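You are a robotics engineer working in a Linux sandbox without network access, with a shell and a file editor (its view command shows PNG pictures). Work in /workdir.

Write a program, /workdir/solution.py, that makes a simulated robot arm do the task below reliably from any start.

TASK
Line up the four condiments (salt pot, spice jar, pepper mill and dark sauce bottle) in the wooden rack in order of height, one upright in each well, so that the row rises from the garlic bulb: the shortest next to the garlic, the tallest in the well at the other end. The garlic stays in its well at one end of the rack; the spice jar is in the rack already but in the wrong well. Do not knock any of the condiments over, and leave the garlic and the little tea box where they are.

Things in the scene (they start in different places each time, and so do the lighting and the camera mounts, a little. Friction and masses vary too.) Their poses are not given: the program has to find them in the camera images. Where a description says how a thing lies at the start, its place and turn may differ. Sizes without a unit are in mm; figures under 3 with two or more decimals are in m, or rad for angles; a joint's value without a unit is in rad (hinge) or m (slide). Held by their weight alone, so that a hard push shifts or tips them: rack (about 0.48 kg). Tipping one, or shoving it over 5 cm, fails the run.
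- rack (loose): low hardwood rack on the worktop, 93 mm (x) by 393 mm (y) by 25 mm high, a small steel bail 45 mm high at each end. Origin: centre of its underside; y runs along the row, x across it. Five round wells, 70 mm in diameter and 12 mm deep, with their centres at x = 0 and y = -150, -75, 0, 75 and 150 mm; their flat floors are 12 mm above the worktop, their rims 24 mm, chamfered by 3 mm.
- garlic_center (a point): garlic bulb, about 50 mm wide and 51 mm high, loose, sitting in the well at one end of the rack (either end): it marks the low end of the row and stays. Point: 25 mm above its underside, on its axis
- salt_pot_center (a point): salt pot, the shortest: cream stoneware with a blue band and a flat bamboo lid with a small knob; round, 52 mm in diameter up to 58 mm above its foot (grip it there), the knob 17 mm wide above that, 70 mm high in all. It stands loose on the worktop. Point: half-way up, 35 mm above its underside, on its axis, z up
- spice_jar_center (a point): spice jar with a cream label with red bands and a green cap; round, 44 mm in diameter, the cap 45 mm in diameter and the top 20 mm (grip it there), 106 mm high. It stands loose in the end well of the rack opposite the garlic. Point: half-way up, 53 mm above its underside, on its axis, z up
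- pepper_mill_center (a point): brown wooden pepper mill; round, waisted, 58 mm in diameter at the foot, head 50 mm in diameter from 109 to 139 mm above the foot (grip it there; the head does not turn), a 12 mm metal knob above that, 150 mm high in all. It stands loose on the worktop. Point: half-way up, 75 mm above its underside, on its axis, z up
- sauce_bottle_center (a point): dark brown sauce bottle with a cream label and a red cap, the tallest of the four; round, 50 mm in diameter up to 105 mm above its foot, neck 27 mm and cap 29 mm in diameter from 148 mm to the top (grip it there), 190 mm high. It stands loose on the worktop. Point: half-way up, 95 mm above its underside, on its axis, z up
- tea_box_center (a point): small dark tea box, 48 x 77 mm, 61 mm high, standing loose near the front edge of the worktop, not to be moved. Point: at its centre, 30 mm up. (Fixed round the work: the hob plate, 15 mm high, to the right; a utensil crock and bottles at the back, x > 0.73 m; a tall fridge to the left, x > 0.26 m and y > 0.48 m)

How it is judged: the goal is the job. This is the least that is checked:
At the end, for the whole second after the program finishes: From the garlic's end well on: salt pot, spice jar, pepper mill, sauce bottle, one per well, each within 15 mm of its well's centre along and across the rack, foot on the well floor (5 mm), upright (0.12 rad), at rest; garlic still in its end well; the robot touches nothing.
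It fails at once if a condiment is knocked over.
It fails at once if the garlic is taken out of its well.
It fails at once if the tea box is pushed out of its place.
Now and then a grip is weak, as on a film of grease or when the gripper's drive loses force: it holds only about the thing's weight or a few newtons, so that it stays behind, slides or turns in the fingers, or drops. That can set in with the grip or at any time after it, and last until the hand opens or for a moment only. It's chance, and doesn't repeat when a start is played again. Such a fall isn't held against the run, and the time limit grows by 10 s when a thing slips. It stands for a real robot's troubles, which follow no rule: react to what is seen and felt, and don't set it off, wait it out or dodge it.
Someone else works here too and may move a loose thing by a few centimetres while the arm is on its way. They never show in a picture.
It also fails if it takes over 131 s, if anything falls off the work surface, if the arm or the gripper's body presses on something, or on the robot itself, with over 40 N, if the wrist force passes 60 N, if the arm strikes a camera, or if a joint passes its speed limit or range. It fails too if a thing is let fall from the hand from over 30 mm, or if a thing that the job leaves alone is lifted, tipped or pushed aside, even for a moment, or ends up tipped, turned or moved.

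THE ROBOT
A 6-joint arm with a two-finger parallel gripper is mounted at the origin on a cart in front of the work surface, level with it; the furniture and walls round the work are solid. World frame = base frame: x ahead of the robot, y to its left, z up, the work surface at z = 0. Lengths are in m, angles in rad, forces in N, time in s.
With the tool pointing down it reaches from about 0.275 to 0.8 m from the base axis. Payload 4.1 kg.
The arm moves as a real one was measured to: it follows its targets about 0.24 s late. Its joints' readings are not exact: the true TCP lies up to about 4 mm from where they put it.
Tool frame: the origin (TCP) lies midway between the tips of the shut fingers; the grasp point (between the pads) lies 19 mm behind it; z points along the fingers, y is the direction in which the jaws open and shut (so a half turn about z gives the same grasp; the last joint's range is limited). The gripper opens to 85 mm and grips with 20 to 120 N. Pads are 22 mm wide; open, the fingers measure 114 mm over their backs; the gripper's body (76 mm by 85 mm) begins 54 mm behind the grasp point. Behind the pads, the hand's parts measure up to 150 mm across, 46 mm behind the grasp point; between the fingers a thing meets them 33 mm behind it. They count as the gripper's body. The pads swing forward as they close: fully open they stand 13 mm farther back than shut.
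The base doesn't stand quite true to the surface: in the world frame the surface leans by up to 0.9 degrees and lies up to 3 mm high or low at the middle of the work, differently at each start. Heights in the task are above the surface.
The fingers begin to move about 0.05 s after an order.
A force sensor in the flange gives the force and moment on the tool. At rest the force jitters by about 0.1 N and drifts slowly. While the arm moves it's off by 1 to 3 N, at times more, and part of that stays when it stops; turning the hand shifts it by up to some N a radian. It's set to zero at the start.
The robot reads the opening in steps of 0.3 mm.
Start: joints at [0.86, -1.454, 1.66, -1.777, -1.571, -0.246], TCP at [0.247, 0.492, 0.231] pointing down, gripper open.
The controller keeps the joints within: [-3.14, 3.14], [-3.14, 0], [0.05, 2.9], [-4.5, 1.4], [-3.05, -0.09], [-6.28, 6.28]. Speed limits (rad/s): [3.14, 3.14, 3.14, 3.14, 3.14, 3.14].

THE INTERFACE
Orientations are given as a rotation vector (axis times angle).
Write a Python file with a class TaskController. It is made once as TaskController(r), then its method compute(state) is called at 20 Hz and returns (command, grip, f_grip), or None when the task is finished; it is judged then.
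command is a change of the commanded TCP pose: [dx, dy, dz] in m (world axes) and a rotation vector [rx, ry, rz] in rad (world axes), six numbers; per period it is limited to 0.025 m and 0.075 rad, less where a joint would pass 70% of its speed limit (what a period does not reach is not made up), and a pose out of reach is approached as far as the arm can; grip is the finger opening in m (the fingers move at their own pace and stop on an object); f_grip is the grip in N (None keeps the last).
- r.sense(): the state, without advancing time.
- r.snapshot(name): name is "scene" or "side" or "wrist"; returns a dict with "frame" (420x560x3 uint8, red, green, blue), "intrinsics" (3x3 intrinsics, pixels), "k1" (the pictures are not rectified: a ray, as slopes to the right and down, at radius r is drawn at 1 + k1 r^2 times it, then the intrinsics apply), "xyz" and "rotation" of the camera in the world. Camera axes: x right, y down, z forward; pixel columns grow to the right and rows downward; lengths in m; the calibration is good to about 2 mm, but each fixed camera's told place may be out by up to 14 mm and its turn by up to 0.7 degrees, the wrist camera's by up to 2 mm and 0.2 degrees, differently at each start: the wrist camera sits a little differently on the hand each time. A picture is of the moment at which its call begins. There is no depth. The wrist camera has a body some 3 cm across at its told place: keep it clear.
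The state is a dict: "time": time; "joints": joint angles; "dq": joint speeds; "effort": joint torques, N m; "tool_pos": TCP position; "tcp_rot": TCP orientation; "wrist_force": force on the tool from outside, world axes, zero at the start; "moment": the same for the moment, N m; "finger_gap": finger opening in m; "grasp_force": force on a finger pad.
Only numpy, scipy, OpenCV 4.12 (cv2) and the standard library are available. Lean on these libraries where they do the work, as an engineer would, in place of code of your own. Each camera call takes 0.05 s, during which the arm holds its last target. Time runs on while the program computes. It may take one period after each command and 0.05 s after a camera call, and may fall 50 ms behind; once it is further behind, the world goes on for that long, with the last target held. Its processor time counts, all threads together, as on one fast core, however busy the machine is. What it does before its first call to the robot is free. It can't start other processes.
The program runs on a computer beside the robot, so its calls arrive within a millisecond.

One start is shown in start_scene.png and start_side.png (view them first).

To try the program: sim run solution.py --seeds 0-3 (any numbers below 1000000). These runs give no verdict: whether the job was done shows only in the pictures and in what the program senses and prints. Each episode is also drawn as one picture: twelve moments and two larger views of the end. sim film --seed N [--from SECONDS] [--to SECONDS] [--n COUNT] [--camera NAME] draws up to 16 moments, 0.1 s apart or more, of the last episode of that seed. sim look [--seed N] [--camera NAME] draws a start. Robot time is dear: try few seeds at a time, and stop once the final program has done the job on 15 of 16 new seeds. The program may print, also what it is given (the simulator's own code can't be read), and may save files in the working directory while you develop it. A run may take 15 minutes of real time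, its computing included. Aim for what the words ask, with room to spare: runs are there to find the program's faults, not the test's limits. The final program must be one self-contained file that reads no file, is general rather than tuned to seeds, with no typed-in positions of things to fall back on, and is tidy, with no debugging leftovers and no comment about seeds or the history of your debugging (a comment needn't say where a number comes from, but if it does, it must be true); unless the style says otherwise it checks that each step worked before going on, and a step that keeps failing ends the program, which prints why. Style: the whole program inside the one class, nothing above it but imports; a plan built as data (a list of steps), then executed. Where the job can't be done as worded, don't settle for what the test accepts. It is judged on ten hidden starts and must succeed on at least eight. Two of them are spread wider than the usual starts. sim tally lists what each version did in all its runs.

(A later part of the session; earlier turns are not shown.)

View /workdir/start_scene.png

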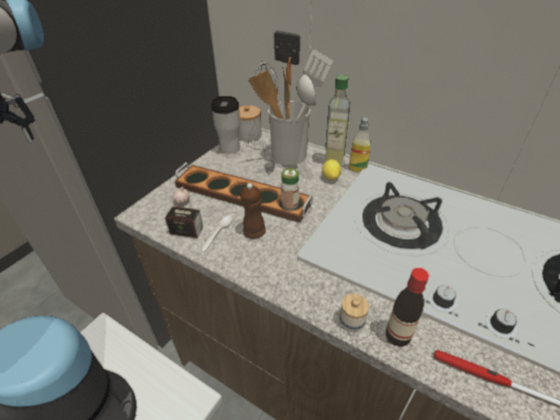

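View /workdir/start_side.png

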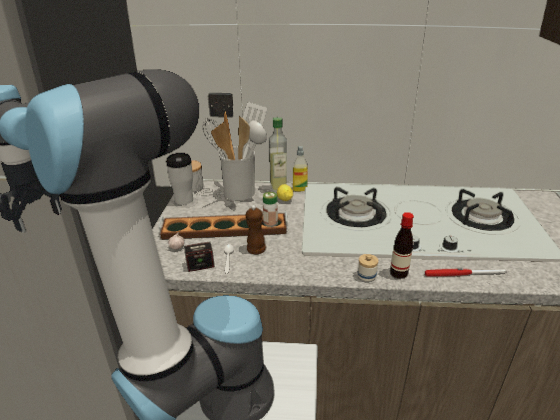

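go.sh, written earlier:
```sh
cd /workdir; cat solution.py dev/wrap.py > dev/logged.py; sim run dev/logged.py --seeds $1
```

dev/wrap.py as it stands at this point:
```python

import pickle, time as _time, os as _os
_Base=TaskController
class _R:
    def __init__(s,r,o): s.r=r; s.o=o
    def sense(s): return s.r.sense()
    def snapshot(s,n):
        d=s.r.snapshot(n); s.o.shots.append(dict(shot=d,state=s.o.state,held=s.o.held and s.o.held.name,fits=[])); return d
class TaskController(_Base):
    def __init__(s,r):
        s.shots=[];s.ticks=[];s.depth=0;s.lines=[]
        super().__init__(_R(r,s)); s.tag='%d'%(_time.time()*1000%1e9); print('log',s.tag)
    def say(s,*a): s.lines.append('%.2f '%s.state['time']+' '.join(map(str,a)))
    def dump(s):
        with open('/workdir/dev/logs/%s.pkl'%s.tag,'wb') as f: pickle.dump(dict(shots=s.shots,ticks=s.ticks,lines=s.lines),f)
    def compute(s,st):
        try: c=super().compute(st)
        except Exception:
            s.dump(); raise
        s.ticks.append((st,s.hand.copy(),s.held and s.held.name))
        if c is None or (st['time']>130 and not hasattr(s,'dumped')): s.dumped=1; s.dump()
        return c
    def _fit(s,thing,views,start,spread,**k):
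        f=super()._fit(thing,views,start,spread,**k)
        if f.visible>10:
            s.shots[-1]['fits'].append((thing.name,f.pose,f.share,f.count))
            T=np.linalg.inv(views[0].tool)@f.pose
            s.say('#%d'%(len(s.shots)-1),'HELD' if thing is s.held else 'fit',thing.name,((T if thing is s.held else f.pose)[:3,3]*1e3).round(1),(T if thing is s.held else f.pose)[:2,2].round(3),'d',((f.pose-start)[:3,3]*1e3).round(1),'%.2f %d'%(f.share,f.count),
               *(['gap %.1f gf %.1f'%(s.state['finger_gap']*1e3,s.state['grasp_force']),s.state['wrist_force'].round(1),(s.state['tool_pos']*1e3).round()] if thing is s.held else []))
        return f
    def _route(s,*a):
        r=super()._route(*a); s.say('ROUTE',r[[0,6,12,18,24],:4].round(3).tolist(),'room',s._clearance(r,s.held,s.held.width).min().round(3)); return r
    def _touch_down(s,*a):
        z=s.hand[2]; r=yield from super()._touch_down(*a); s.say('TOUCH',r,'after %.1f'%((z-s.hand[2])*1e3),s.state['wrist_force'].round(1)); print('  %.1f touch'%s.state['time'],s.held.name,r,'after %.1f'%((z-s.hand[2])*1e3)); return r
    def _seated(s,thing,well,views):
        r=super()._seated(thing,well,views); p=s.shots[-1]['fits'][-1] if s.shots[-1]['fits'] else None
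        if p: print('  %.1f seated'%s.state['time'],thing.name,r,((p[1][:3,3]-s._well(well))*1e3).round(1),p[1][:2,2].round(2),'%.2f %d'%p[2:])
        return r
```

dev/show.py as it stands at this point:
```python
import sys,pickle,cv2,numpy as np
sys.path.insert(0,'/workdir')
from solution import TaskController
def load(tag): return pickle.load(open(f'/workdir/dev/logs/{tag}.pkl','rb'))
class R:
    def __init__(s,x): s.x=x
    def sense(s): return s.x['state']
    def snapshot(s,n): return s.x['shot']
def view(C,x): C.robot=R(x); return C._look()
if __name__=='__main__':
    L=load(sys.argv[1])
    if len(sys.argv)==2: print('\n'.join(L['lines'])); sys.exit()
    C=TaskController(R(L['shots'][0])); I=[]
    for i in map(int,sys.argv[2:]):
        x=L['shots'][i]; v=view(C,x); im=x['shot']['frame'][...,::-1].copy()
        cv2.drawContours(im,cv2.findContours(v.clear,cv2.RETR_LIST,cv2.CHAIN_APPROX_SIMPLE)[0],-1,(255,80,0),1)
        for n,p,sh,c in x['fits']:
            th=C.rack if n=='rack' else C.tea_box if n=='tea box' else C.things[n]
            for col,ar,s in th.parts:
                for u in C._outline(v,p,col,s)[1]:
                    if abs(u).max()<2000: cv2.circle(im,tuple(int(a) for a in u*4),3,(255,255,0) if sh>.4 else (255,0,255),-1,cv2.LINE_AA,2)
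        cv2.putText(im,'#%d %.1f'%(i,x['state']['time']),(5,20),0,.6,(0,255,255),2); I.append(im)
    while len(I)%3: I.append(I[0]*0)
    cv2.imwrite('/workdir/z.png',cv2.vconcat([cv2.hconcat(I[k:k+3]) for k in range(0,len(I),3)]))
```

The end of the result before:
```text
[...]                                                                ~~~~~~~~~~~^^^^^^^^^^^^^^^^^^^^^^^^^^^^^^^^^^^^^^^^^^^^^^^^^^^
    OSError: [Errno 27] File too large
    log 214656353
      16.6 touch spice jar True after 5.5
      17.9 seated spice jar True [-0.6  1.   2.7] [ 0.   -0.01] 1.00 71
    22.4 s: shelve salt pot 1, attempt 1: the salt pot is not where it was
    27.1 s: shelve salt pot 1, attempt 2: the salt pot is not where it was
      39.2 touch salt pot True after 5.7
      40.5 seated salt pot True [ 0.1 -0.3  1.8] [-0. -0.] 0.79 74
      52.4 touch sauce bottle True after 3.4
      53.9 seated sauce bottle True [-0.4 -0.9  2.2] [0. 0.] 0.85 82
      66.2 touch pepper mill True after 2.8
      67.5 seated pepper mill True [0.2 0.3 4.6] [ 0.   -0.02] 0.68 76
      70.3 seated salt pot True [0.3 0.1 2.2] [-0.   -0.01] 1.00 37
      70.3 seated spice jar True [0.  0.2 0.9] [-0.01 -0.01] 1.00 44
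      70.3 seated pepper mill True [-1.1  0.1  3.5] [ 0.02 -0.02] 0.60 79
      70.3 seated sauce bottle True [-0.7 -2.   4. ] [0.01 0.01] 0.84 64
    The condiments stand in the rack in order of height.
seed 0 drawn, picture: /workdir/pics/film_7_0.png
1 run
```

```bash
cd /workdir; ls -la dev/logs; rm dev/logs/*; python3 - <<'E'
s=open('dev/wrap.py').read()
s=s.replace("d=s.r.snapshot(n); s.o.shots.append(dict(shot=d,","d=s.r.snapshot(n); s.o.shots.append(dict(shot={**d,'frame':cv2.imencode('.jpg',d['frame'],[cv2.IMWRITE_JPEG_QUALITY,80 if s.o.held else 95,cv2.IMWRITE_JPEG_SAMPLING_FACTOR,cv2.IMWRITE_JPEG_SAMPLING_FACTOR_444])[1]},")
open('dev/wrap.py','w').write(s)
s=open('dev/show.py').read()
s=s.replace("def load(tag): return pickle.load(open(f'/workdir/dev/logs/{tag}.pkl','rb'))","""def load(tag):
    L=pickle.load(open(f'/workdir/dev/logs/{tag}.pkl','rb'))
    for x in L['shots']: x['shot']['frame']=cv2.imdecode(x['shot']['frame'],1)
    return L""")
open('dev/show.py','w').write(s)
E
bash dev/go.sh 0-3; ls -la dev/logs
```

View /workdir/pics/film_7_0.png

```text
total 71180
drwxr-xr-x 2 agent agent     4096 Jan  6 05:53 .
drwxr-xr-x 3 agent agent     4096 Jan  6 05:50 ..
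-rw-r--r-- 1 agent agent  5770353 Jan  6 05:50 214634007.pkl
-rw-r--r-- 1 agent agent 67108864 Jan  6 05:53 214656353.pkl
seed 0: ran (39.54 s, 0.89 s of it while the program computed)
  peaks (forces smoothed over 0.04 s; joint_speed as a share of its limit): {'wrist_N': 13.03, 'joint_speed': 0.35}
  printed:
    log 214799312
      16.4 touch spice jar True after 5.5
      17.7 seated spice jar True [-0.5  1.1  2.8] [ 0.   -0.01] 1.00 71
    22.3 s: shelve salt pot 1, attempt 1: the salt pot is not where it was
    27.0 s: shelve salt pot 1, attempt 2: the salt pot is not where it was
    31.7 s: shelve salt pot 1, attempt 3: the salt pot is not where it was
    36.4 s: shelve salt pot 1, attempt 4: the salt pot is not where it was
    Stopped: 'shelve salt pot 1' keeps failing.
seed 1: ran (64.53 s, 0.83 s of it while the program computed)
  peaks (forces smoothed over 0.04 s; joint_speed as a share of its limit): {'wrist_N': 12.96, 'joint_speed': 0.35}
  printed:
    log 214799304
      16.7 touch spice jar True after 4.9
      18.0 seated spice jar True [0.4 0.7 2. ] [ 0.01 -0.01] 1.00 70
      28.4 touch pepper mill True after 6.3
      29.7 seated pepper mill True [1.  0.8 4.4] [0.   0.02] 0.74 83
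      42.4 touch salt pot True after 4.5
      43.7 seated salt pot True [0.3 0.6 2.5] [ 0.   -0.01] 0.85 82
      56.7 touch sauce bottle True after -0.2
    56.7 s: shelve sauce bottle 4, attempt 1: it did not meet the well's floor
    60.2 s: shelve sauce bottle 4, attempt 2: the sauce bottle is not where it was
    61.3 s: shelve sauce bottle 4, attempt 3: the sauce bottle is not where it was
    62.5 s: shelve sauce bottle 4, attempt 4: the sauce bottle is not where it was
    Stopped: 'shelve sauce bottle 4' keeps failing.
seed 2: ran (61.18 s, 1.02 s of it while the program computed)
  peaks (forces smoothed over 0.04 s; joint_speed as a share of its limit): {'wrist_N': 13.41, 'joint_speed': 0.35}; upsets: ['salt_pot was moved 19 mm at 33.2 s']
  printed:
    log 214799345
      16.5 touch spice jar True after 4.9
      17.8 seated spice jar True [1.  0.6 3. ] [-0.   -0.01] 0.94 67
      28.4 touch pepper mill True after 3.8
      29.7 seated pepper mill True [0.2 0.6 4.5] [-0.02 -0.  ] 0.78 87
      40.5 touch sauce bottle True after 3.5
      42.0 seated sauce bottle True [-0.2 -0.6  2.3] [-0.  0.] 0.84 82
      55.4 touch salt pot True after 3.8
      56.7 seated salt pot True [ 0.8 -0.   2. ] [-0.01 -0.01] 0.96 91
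      59.7 seated salt pot True [0.2 0.3 3.7] [-0.   -0.01] 0.97 35
      59.7 seated spice jar True [0.8 0.6 1.3] [-0.01 -0.01] 0.93 41
      59.7 seated pepper mill True [-2.  -1.3  2.1] [-0.01  0.  ] 0.51 66
      59.7 seated sauce bottle True [-1.3 -1.5  4. ] [0.01 0.01] 0.87 67
    The condiments stand in the rack in order of height.
seed 3: ran (28.02 s, 1.62 s of it while the program computed)
  peaks (forces smoothed over 0.04 s; joint_speed as a share of its limit): {'wrist_N': 1.76, 'joint_speed': 0.35}
  printed:
    log 214799304
    5.8 s: survey, attempt 1: the tea box is not to be seen
    12.3 s: survey, attempt 2: the tea box is not to be seen
    18.9 s: survey, attempt 3: the tea box is not to be seen
    25.6 s: survey, attempt 4: the tea box is not to be seen
    Stopped: 'survey' keeps failing.
seed 0 drawn, picture: /workdir/pics/film_11_0.png
seed 1 drawn, picture: /workdir/pics/film_11_1.png
seed 2 drawn, picture: /workdir/pics/film_11_2.png
seed 3 drawn, picture: /workdir/pics/film_11_3.png
4 run
total 21692
drwxr-xr-x 2 agent agent    4096 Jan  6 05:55 .
drwxr-xr-x 3 agent agent    4096 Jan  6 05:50 ..
-rw-r--r-- 1 agent agent 9370914 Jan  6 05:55 214799304.pkl
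-rw-r--r-- 1 agent agent 3420407 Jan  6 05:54 214799312.pkl
-rw-r--r-- 1 agent agent 9406289 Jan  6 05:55 214799345.pkl
```

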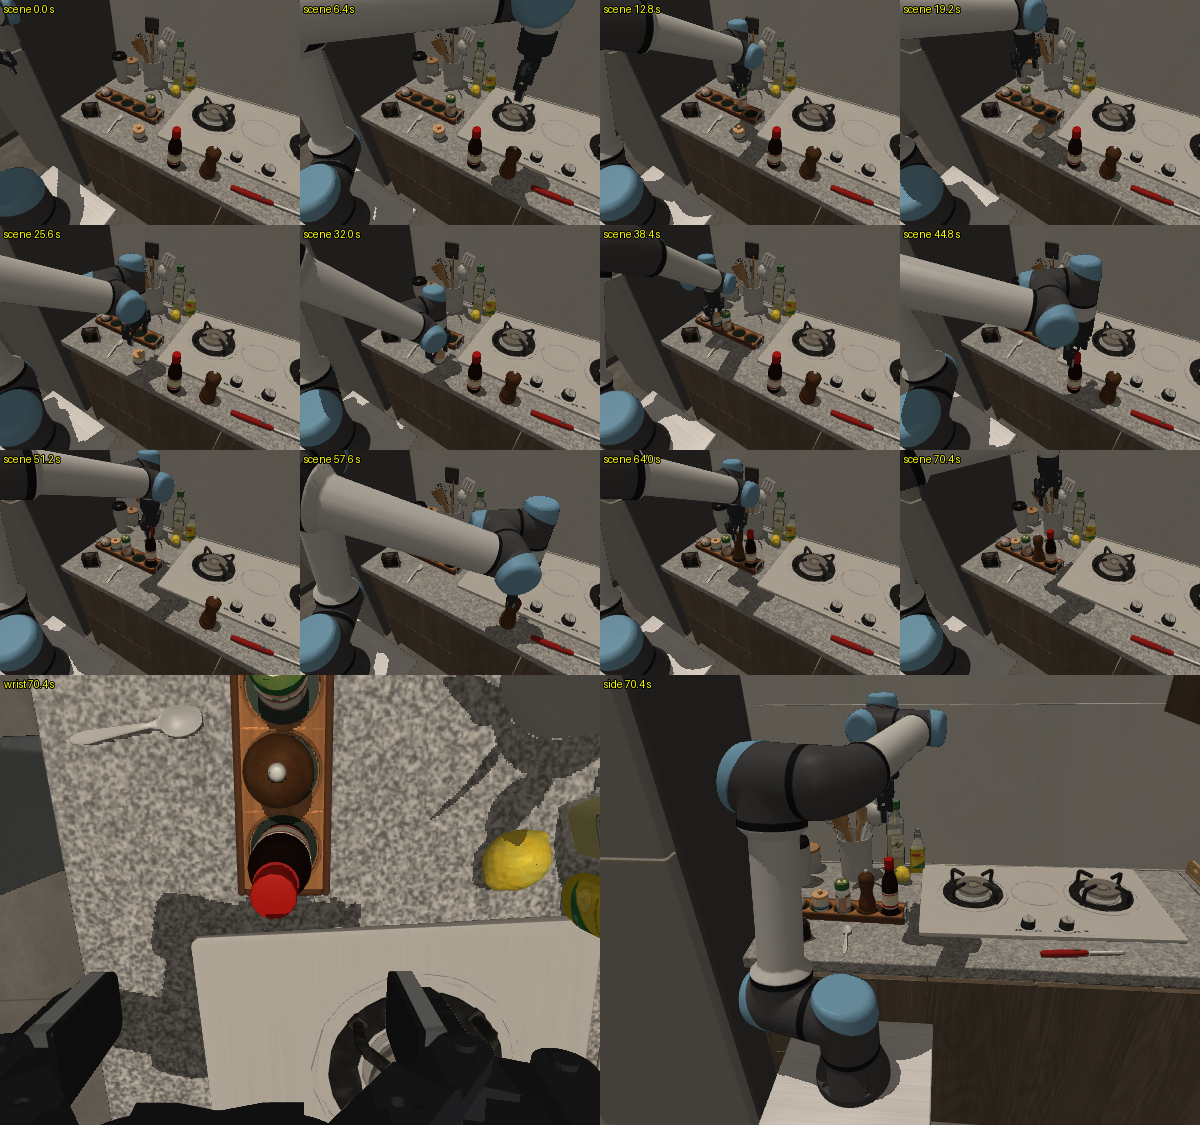

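```bash
cd /workdir; sed -i "s/s.tag='%d'%(_time.time()\*1000%1e9)/s.tag=_os.urandom(3).hex()/" dev/wrap.py; python3 dev/show.py 214799312 | awk '$1<23' | cut -c1-190| awk '!/HELD/ || NR%4==0'; echo; python3 dev/show.py 214799304 | awk '$1>44 && $1<61'| cut -c1-190| awk '!/HELD/ || NR%3==0'
```

```text
5.75 #3 fit rack [596.2 132.9   2.5] [0.004 0.001] d [-3.8  2.9  2.5] 0.91 487
5.75 #3 fit rack [599.5 208.    2.6] [ 0.004 -0.   ] d [-0.5 -2.   2.6] 0.87 374
5.75 #3 fit rack [602.9 282.7   1.1] [0.003 0.   ] d [12.9 22.7  1.1] 0.84 273
5.75 #3 fit tea box [445.3 247.3  -7. ] [-0.001  0.   ] d [-4.7  3.3 -7. ] 0.71 39
5.75 #3 fit tea box [591.8 225.4   0.7] [-0. -0.] d [-2.2 -2.6  0.7] 0.19 13
5.75 #3 fit tea box [593.  198.3   0.9] [-0.  0.] d [-1.   2.3  0.9] 0.14 12
5.75 #3 fit salt pot [445.8 -47.4   2. ] [0.001 0.   ] d [0.8 2.6 2. ] 0.56 61
5.75 #3 fit salt pot [599.2 276.8   0. ] [-0. -0.] d [0.2 4.8 0. ] 0.26 9
5.75 #3 fit salt pot [ 6.048e+02  1.330e+01 -1.000e-01] [ 0. -0.] d [ 5.8  0.3 -0.1] 0.04 4
5.75 #3 fit spice jar [593.9 -16.8  12.8] [-0. -0.] d [ 1.9  5.2 12.8] 0.90 54
5.75 #3 fit spice jar [ 5.856e+02  9.760e+01 -4.000e-01] [-0. -0.] d [ 0.6 -6.4 -0.4] 0.31 20
5.75 #3 fit spice jar [606.4   6.   -2.5] [0. 0.] d [ 0.4 -0.  -2.5] 0.17 8
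5.75 #3 fit pepper mill [ 431.8 -362.5    1.5] [ 0.006 -0.005] d [0.8 2.5 1.5] 0.78 91
5.75 #3 fit pepper mill [5.461e+02 5.600e+00 2.000e-01] [-0.    -0.002] d [3.1 6.6 0.2] 0.14 17
5.75 #3 fit pepper mill [5.395e+02 1.796e+02 4.000e-01] [ 0.001 -0.   ] d [-3.5 -1.4  0.4] 0.11 15
5.75 #3 fit sauce bottle [ 402.4 -238.3    3.5] [0.004 0.002] d [-0.6  0.7  3.5] 0.82 131
5.75 #3 fit sauce bottle [591.  223.7   1.8] [0. 0.] d [6.  0.7 1.8] 0.19 14
5.75 #3 fit sauce bottle [ 438. -344.    0.] [0. 0.] d [0. 0. 0.] 0.00 0
8.28 #4 fit salt pot [444.2 -46.1   2. ] [ 0.001 -0.   ] d [-1.6  1.3  0. ] 0.55 33
8.28 #4 fit spice jar [592.7 -15.5  12.9] [-0. -0.] d [-1.2  1.3  0.1] 1.00 45
8.28 #4 fit rack [598.3 133.1   2.3] [0.004 0.001] d [ 2.2  0.2 -0.1] 1.00 145
9.53 #5 fit salt pot [444.3 -45.5   2. ] [0.001 0.   ] d [-1.5  1.9 -0. ] 0.73 22
9.53 #5 fit spice jar [592.8 -15.6  13.3] [-0. -0.] d [ 0.1 -0.1  0.4] 0.99 71
9.53 #5 fit rack [598.1 133.3   2.4] [0.004 0.001] d [-0.2  0.2  0. ] 1.00 153
10.43 #6 fit spice jar [593.  -15.5  14.2] [-0. -0.] d [0.2 0.1 0.9] 0.97 95
10.43 #6 fit rack [598.1 133.3   2.5] [0.004 0.001] d [-0.  -0.   0.2] 0.99 162
10.93 #7 fit spice jar [594.4 -15.4  14.6] [-0. -0.] d [1.5 0.1 0.4] 1.00 45
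10.93 ROUTE [[0.593, -0.016, 0.111, 1.527], [0.593, 0.068, 0.111, 1.525], [0.594, 0.1, 0.111, 1.524], [0.596, 0.111, 0.111, 1.523], [0.597, 0.133, 0.111, 1.523]] room 0.015
11.33 #11 HELD spice jar [ 1.6 -1.2 72.8] [-0.009  0.031] d [-2.6  1.4  1. ] 1.00 43 gap 44.0 gf 40.8 [-3.6 -0.2 -1.9] [593. -16.  99.]
11.73 #15 HELD spice jar [ 1.5 -1.3 72.8] [-0.008  0.033] d [-2.7  1.3  1. ] 1.00 43 gap 44.0 gf 40.8 [-1.8 -0.6 -1.3] [593. -14. 111.]
12.13 #19 HELD spice jar [ 1.6 -1.  72.7] [-0.008  0.03 ] d [-2.4  1.4  1.2] 1.00 42 gap 44.0 gf 40.8 [-2.4 -0.  -1.7] [593.  20. 111.]
12.53 #23 HELD spice jar [ 1.6 -0.6 72.6] [-0.008  0.026] d [-2.   1.4  1.3] 1.00 42 gap 44.0 gf 40.8 [-2.5  0.3 -0.9] [593.  34. 111.]
12.58 #24 fit rack [597.7 133.3   2.7] [0.004 0.001] d [-0.5 -0.   0.2] 1.00 137
12.58 ROUTE [[0.593, 0.035, 0.112, 1.526], [0.594, 0.059, 0.112, 1.525], [0.595, 0.084, 0.112, 1.523], [0.595, 0.108, 0.112, 1.522], [0.596, 0.133, 0.112, 1.522]] room 0.064
12.78 #26 HELD spice jar [ 1.5 -1.1 72.6] [-0.007  0.031] d [-2.5  1.3  1.3] 1.00 42 gap 44.0 gf 40.8 [-2.9 -0.1 -0.9] [593.  37. 111.]
13.18 #30 HELD spice jar [ 1.6 -1.  72.5] [-0.008  0.03 ] d [-2.4  1.4  1.4] 0.86 36 gap 44.0 gf 40.8 [-2.7  0.7 -0.6] [595.  83. 111.]
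13.58 #34 HELD spice jar [ 1.3 -1.3 72.4] [-0.004  0.033] d [-2.7  1.1  1.5] 0.90 37 gap 44.0 gf 40.8 [-2.5 -0.1 -1.2] [596. 129. 111.]
13.83 #37 fit rack [596.6 133.5   3.1] [0.005 0.001] d [-1.   0.2  0.4] 0.99 160
13.93 #38 HELD spice jar [ 1.7 -1.2 72.2] [-0.008  0.032] d [-2.6  1.5  1.6] 0.98 40 gap 44.0 gf 40.8 [-2.6 -0.2 -1. ] [596. 133. 111.]
14.33 #42 HELD spice jar [ 1.8 -0.8 72.2] [-0.009  0.029] d [-2.2  1.6  1.6] 0.95 39 gap 44.0 gf 40.8 [-2.6 -0.2 -1.1] [595. 133. 111.]
14.73 #46 HELD spice jar [ 1.4 -1.4 72.2] [-0.006  0.034] d [-2.8  1.3  1.6] 0.98 40 gap 44.0 gf 40.8 [-2.6 -0.1 -1. ] [595. 133. 107.]
14.78 #47 fit rack [596.7 133.6   3.3] [ 0.005 -0.   ] d [0.  0.1 0.3] 0.99 155
16.43 TOUCH True after 5.5 [-2.8 -0.3  6.2]
17.73 #48 fit spice jar [596.2 134.7  18.1] [ 0.002 -0.007] d [-1.2  1.1  2.3] 1.00 71
19.78 #49 fit salt pot [445.  -48.4   2. ] [0.001 0.   ] d [-0.8 -1.  -0. ] 1.00 42
19.78 #49 fit sauce bottle [ 400.7 -239.8    3.5] [0.004 0.002] d [-1.7 -1.5 -0. ] 0.55 17
19.78 #49 fit rack [598.3 131.4   3.3] [ 0.004 -0.001] d [ 1.7 -2.2 -0.1] 1.00 132
21.28 #50 fit salt pot [445.1 -49.    1.9] [ 0.    -0.001] d [ 0.2 -0.5 -0. ] 0.52 51
21.28 #50 fit rack [598.4 131.    3.2] [ 0.004 -0.001] d [ 0.1 -0.4 -0.1] 0.88 78
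22.28 #51 fit salt pot [444.8 -49.8   2.1] [ 0.    -0.002] d [-0.4 -0.8  0.2] 0.33 40
22.28 #51 fit salt pot [444.8 -49.8   2.1] [ 0.    -0.002] d [-0.4 -0.8  0.2] 0.33 40
22.28 #51 fit salt pot [439.2 -17.    1.9] [ 0.    -0.001] d [-1.9 -0.1 -0. ] 0.08 11
22.28 #51 fit salt pot [477.9 -47.8   1.9] [ 0.    -0.001] d [-3.2  1.2 -0. ] 0.08 8

46.88 #163 fit sauce bottle [ 423.  -389.2    2.9] [0.007 0.004] d [ 1.3 -0.3  0. ] 0.84 71
47.68 #164 fit sauce bottle [ 422.9 -389.     3. ] [0.008 0.004] d [-0.   0.2  0.1] 0.82 83
48.68 #165 fit sauce bottle [ 422.8 -388.9    3. ] [0.008 0.003] d [-0.2  0.  -0. ] 0.86 126
49.28 #166 fit sauce bottle [ 421.7 -389.4    3. ] [0.007 0.002] d [-1.3 -0.5  0.1] 0.87 78
49.28 ROUTE [[0.423, -0.389, 0.184, 1.992], [0.464, -0.328, 0.184, 1.992], [0.509, -0.193, 0.184, 1.992], [0.581, -0.058, 0.184, 1.992], [0.701, 0.003, 0.184, 1.992]] room 0.012
49.38 #167 HELD sauce bottle [  0.4  -0.6 150.6] [-0.004 -0.001] d [ 0.8  0.4 -0.4] 0.87 78 gap 28.0 gf 39.2 [2.3 3.6 2.1] [ 423. -389.  153.]
49.68 #170 HELD sauce bottle [  0.2  -0.7 155.6] [-0.002  0.   ] d [ 0.7  0.1 -5.4] 0.88 80 gap 28.0 gf 39.8 [ 1.5  2.  -4.8] [ 423. -389.  164.]
49.98 #173 HELD sauce bottle [ 1.000e-01 -8.000e-01  1.558e+02] [-0.002  0.001] d [ 0.7  0.  -5.7] 0.86 79 gap 28.0 gf 39.8 [ 1.3  2.9 -3.8] [ 423. -389.  181.]
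50.28 #176 HELD sauce bottle [  0.   -0.8 155.8] [-0.002  0.001] d [ 0.7  0.  -5.6] 0.86 79 gap 28.0 gf 39.8 [ 1.2  3.3 -3.6] [ 425. -388.  183.]
50.58 #179 HELD sauce bottle [  0.   -0.6 155.8] [-0.002 -0.001] d [ 0.8  0.  -5.7] 0.89 82 gap 28.0 gf 39.8 [ 2.4  3.3 -3.7] [ 445. -367.  183.]
50.88 #182 HELD sauce bottle [ 1.000e-01 -6.000e-01  1.558e+02] [-0.002 -0.001] d [ 0.8  0.1 -5.7] 0.89 80 gap 28.0 gf 39.8 [ 2.7  4.2 -2.4] [ 466. -321.  183.]
51.18 #185 HELD sauce bottle [  0.3  -1.3 154.7] [-0.001  0.007] d [ 0.1  0.  -4.6] 0.88 79 gap 28.0 gf 39.8 [ 1.7  4.2 -4.4] [ 482. -273.  183.]
51.48 #188 HELD sauce bottle [  0.2  -0.5 156.1] [-0.004 -0.002] d [ 0.9  0.3 -6. ] 0.86 77 gap 28.0 gf 39.8 [ 1.9  3.3 -2.8] [ 498. -226.  183.]
51.78 #191 HELD sauce bottle [  0.7  -0.6 156.5] [-0.008 -0.001] d [ 0.6  0.7 -6.4] 0.76 71 gap 28.0 gf 39.8 [ 1.7  5.1 -3.8] [ 516. -179.  183.]
52.08 #194 HELD sauce bottle [  0.6  -0.5 156.4] [-0.007 -0.001] d [ 0.7  0.6 -6.3] 0.78 72 gap 28.0 gf 39.8 [ 0.3  2.7 -4.4] [ 536. -133.  183.]
52.38 #197 HELD sauce bottle [  0.   -0.7 156. ] [-0.002 -0.   ] d [ 0.7  0.1 -5.9] 0.85 77 gap 28.0 gf 39.8 [ 2.2  4.1 -2.9] [560. -89. 183.]
52.68 #200 HELD sauce bottle [  0.   -0.7 156. ] [-0.003 -0.   ] d [ 0.8  0.1 -5.9] 0.85 77 gap 28.0 gf 39.8 [ 1.3  2.8 -3.5] [591. -50. 183.]
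52.98 #203 HELD sauce bottle [ -0.   -0.7 156.1] [-0.002 -0.   ] d [ 0.7 -0.  -5.9] 0.86 77 gap 28.0 gf 39.8 [ 2.   3.6 -3.4] [612. -29. 183.]
53.23 #206 fit pepper mill [673.6  72.5  10.2] [0.003 0.009] d [3.6 1.6 0.3] 0.63 80
53.23 #206 fit rack [640.2 138.7  -1.3] [-0.001 -0.003] d [ 2.2 -1.1 -0.1] 0.86 125
53.23 ROUTE [[0.615, -0.026, 0.183, 1.992], [0.628, -0.018, 0.183, 1.99], [0.636, -0.009, 0.183, 1.988], [0.655, -0.001, 0.183, 1.987], [0.702, 0.002, 0.183, 1.987]] room 0.012
53.33 #207 HELD sauce bottle [ -0.   -0.8 156.1] [-0.002  0.   ] d [ 0.7 -0.  -6. ] 0.85 77 gap 28.0 gf 39.8 [ 1.4  3.  -3.5] [615. -26. 183.]
53.63 #210 HELD sauce bottle [-1.00e-01 -9.00e-01  1.56e+02] [-0.002  0.001] d [ 0.6 -0.1 -5.8] 0.86 78 gap 28.0 gf 39.8 [ 1.3  2.8 -4.3] [629. -16. 183.]
53.93 #213 HELD sauce bottle [  0.   -0.8 156. ] [-0.002  0.   ] d [ 0.7  0.  -5.9] 0.89 79 gap 28.0 gf 39.8 [ 2.2  2.7 -3.7] [670.  -2. 184.]
54.23 #216 HELD sauce bottle [ 1.000e-01 -8.000e-01  1.563e+02] [-0.004  0.   ] d [ 0.6  0.1 -6.1] 0.78 71 gap 28.0 gf 39.8 [ 1.   3.6 -3.3] [698.   1. 183.]
54.53 #219 HELD sauce bottle [ 1.000e-01 -7.000e-01  1.563e+02] [-0.004 -0.001] d [ 0.8  0.1 -6.2] 0.78 70 gap 28.0 gf 39.8 [ 1.2  3.  -4. ] [702.   2. 183.]
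54.58 #220 fit pepper mill [672.6  73.4  10.4] [0.002 0.009] d [-1.1  0.9  0.2] 0.49 42
54.58 #220 fit pepper mill [672.6  73.4  10.4] [0.002 0.009] d [-1.1  0.9  0.2] 0.49 42
54.58 #220 fit pepper mill [712.   72.6  10.2] [0.003 0.009] d [ 2.4  0.1 -0. ] 0.08 7
54.58 #220 fit pepper mill [650.6  49.6  10.2] [0.003 0.009] d [ 5.  -6.9 -0. ] 0.04 5
54.58 #220 fit rack [640.5 139.9  -1.4] [-0.001 -0.003] d [ 0.2  1.2 -0.1] 0.73 46
54.68 #221 HELD sauce bottle [ 1.000e-01 -7.000e-01  1.563e+02] [-0.004 -0.001] d [ 0.7  0.1 -6.1] 0.78 71 gap 28.0 gf 39.8 [ 1.3  3.  -4.1] [702.   2. 183.]
54.98 #224 HELD sauce bottle [  0.2  -0.6 156.3] [-0.004 -0.002] d [ 0.8  0.2 -6.2] 0.78 71 gap 28.0 gf 39.8 [ 1.2  3.2 -4.2] [702.   3. 183.]
55.28 #227 HELD sauce bottle [  0.2  -0.6 156.4] [-0.005 -0.001] d [ 0.8  0.2 -6.3] 0.77 71 gap 28.0 gf 39.8 [ 2.   3.3 -3.3] [702.   3. 181.]
55.53 #230 fit pepper mill [672.3  73.5  10.6] [0.002 0.009] d [-0.3  0.1  0.2] 0.49 43
55.53 #230 fit pepper mill [672.3  73.5  10.6] [0.002 0.009] d [-0.3  0.1  0.2] 0.49 43
55.53 #230 fit pepper mill [688.6  29.8  10.4] [0.002 0.009] d [ 4.  -3.6 -0. ] 0.14 9
55.53 #230 fit pepper mill [714.6  67.1  10.4] [0.002 0.009] d [ 2.  -2.3 -0. ] 0.12 11
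55.53 #230 fit rack [640.6 139.9  -1.5] [-0.001 -0.003] d [ 0.1 -0.  -0.1] 0.74 45
56.68 TOUCH True after -0.2 [1.2 3.  4.4]
60.18 #231 fit sauce bottle [ 423.2 -408.8    3. ] [0.008 0.003] d [  0.4 -19.9   0. ] 0.12 11
60.18 #231 fit sauce bottle [ 406.5 -433.3    3. ] [0.009 0.003] d [-0.2 -0.3 -0. ] 0.10 10
60.18 #231 fit sauce bottle [ 404.8 -412.4    3. ] [0.009 0.003] d [ -1.9 -11.4   0. ] 0.11 10
60.18 #231 fit sauce bottle [ 480.5 -415.2    3. ] [0.008 0.003] d [1.8 1.7 0. ] 0.04 3
```

```bash
cd /workdir; python3 dev/show.py 214799312 0 6 7 30 47 48 49 50 51; cp z.png z0.png;  python3 dev/show.py 214799304 0 165 166 206 220 230 $(python3 dev/show.py 214799304 | grep "HELD pepper" | awk 'NR==1||NR==25||NR==40{print substr($2,2)}') $(python3 dev/show.py 214799304 | grep "HELD salt" | awk 'NR==1||NR==40||NR==55{print substr($2,2)}');  python3 dev/show.py 214799304 | grep -E "HELD (pepper|salt)" | awk 'NR%4==0' | cut -c1-170
```

View /workdir/z0.png

View /workdir/z.png

```text
22.93 #57 HELD pepper mill [  0.7  -0.  103. ] [ 0.02  -0.001] d [0.9 0.5 2.6] 0.75 95 gap 46.4 gf 41.1 [ 2.4  3.9 -1.5] [514.  26. 114.]
23.33 #61 HELD pepper mill [ 6.000e-01 -1.000e-01  1.031e+02] [ 0.021 -0.   ] d [0.9 0.4 2.5] 0.75 95 gap 46.4 gf 41.1 [ 1.3  3.4 -1.8] [514.  26. 137.]
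23.73 #65 HELD pepper mill [ 6.000e-01 -1.000e-01  1.029e+02] [ 0.022 -0.   ] d [0.9 0.4 2.7] 0.77 98 gap 46.4 gf 41.1 [ 0.5  2.8 -2.6] [529.  29. 139.]
24.13 #69 HELD pepper mill [ 5.000e-01 -1.000e-01  1.031e+02] [ 0.021 -0.001] d [1.  0.4 2.4] 0.75 95 gap 46.4 gf 41.1 [ 1.1  3.5 -1.3] [576.  35. 139.]
24.58 #74 HELD pepper mill [  0.6  -0.2 103.1] [ 0.021 -0.   ] d [0.9 0.3 2.5] 0.75 94 gap 46.4 gf 41.1 [ 1.3  3.4 -2.1] [583.  36. 139.]
24.98 #78 HELD pepper mill [7.000e-01 1.000e-01 1.031e+02] [ 0.021 -0.002] d [1.1 0.5 2.5] 0.72 91 gap 46.4 gf 41.1 [ 2.2  2.3 -2.8] [613.  42. 139.]
25.38 #82 HELD pepper mill [  0.8   0.2 103.2] [ 0.019 -0.003] d [1.1 0.7 2.4] 0.62 78 gap 46.4 gf 41.1 [ 1.3  3.8 -2.3] [663.  65. 139.]
25.83 #87 HELD pepper mill [  0.9   0.  102.9] [ 0.02  -0.001] d [0.9 0.7 2.7] 0.66 83 gap 46.4 gf 41.1 [ 1.7  3.  -1.7] [671.  69. 139.]
26.23 #91 HELD pepper mill [1.000e+00 1.000e-01 1.024e+02] [ 0.021 -0.001] d [0.9 0.8 3.2] 0.67 85 gap 46.4 gf 41.1 [ 1.9  2.7 -2.1] [671.  71. 139.]
26.63 #95 HELD pepper mill [1.200e+00 1.000e-01 1.001e+02] [ 0.025 -0.   ] d [0.8 1.1 5.4] 0.63 80 gap 46.4 gf 41.1 [ 1.6  3.  -1.7] [671.  71. 133.]
35.33 #105 HELD salt pot [ 0.7 -1.  27.4] [-0.001  0.012] d [-0.3  0.   0.3] 0.94 74 gap 51.0 gf 41.9 [ 2.   2.7 -2.4] [ 419. -197.   41.]
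35.73 #109 HELD salt pot [ 0.7 -1.  27.4] [-0.002  0.012] d [-0.5  0.   0.3] 0.91 71 gap 51.0 gf 41.9 [ 1.7  3.  -2.2] [ 419. -197.   60.]
36.13 #113 HELD salt pot [ 0.7 -1.  27.4] [-0.002  0.012] d [-0.4  0.   0.2] 0.92 71 gap 51.0 gf 41.9 [ 1.9  3.  -1.9] [ 432. -167.   61.]
36.53 #117 HELD salt pot [ 0.8 -1.  27.3] [-0.002  0.011] d [-0.4  0.1  0.4] 0.92 71 gap 51.0 gf 41.9 [ 1.9  4.  -1.8] [ 450. -101.   61.]
36.93 #121 HELD salt pot [ 0.7 -1.  27.4] [-0.001  0.013] d [-0.4 -0.   0.3] 0.92 73 gap 51.0 gf 41.9 [ 1.7  4.6 -1.8] [463. -35.  61.]
37.33 #125 HELD salt pot [ 0.7 -1.  27.5] [-0.001  0.012] d [-0.4 -0.   0.2] 0.92 71 gap 51.0 gf 41.9 [ 0.9  4.4 -1.8] [478.  30.  61.]
37.73 #129 HELD salt pot [ 0.8 -0.9 27.4] [-0.002  0.011] d [-0.3  0.1  0.3] 0.91 70 gap 51.0 gf 41.9 [ 2.   4.5 -2.6] [502.  93.  61.]
38.13 #133 HELD salt pot [ 0.7 -1.  27.5] [-0.001  0.013] d [-0.4 -0.1  0.2] 0.91 71 gap 51.0 gf 41.9 [ 1.9  3.  -1.8] [525. 134.  61.]
38.58 #138 HELD salt pot [ 0.7 -1.  27.5] [-0.001  0.012] d [-0.4 -0.   0.2] 0.92 71 gap 51.0 gf 41.9 [ 1.9  2.6 -2.6] [527. 139.  61.]
38.98 #142 HELD salt pot [ 0.6 -0.9 27.4] [-0.    0.01] d [-0.3 -0.   0.3] 0.91 70 gap 51.0 gf 41.9 [ 0.9  3.7 -2. ] [543. 173.  61.]
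39.38 #146 HELD salt pot [ 0.7 -0.7 27.3] [-0.     0.008] d [-0.2  0.1  0.4] 0.94 72 gap 51.0 gf 41.9 [ 1.4  4.3 -2.1] [595. 198.  61.]
39.78 #150 HELD salt pot [ 0.7 -0.9 27. ] [-0.     0.011] d [-0.3  0.1  0.6] 0.95 72 gap 51.0 gf 41.9 [ 1.1  3.2 -1.9] [609. 206.  61.]
40.23 #155 HELD salt pot [ 0.8 -1.1 27.1] [-0.001  0.014] d [-0.5  0.   0.6] 0.91 70 gap 51.0 gf 41.9 [ 1.3  3.6 -1.6] [609. 207.  61.]
40.63 #159 HELD salt pot [ 0.7 -1.2 27.1] [-0.     0.016] d [-0.6 -0.1  0.6] 0.87 67 gap 51.0 gf 41.9 [ 1.9  3.  -1.6] [608. 208.  57.]
```

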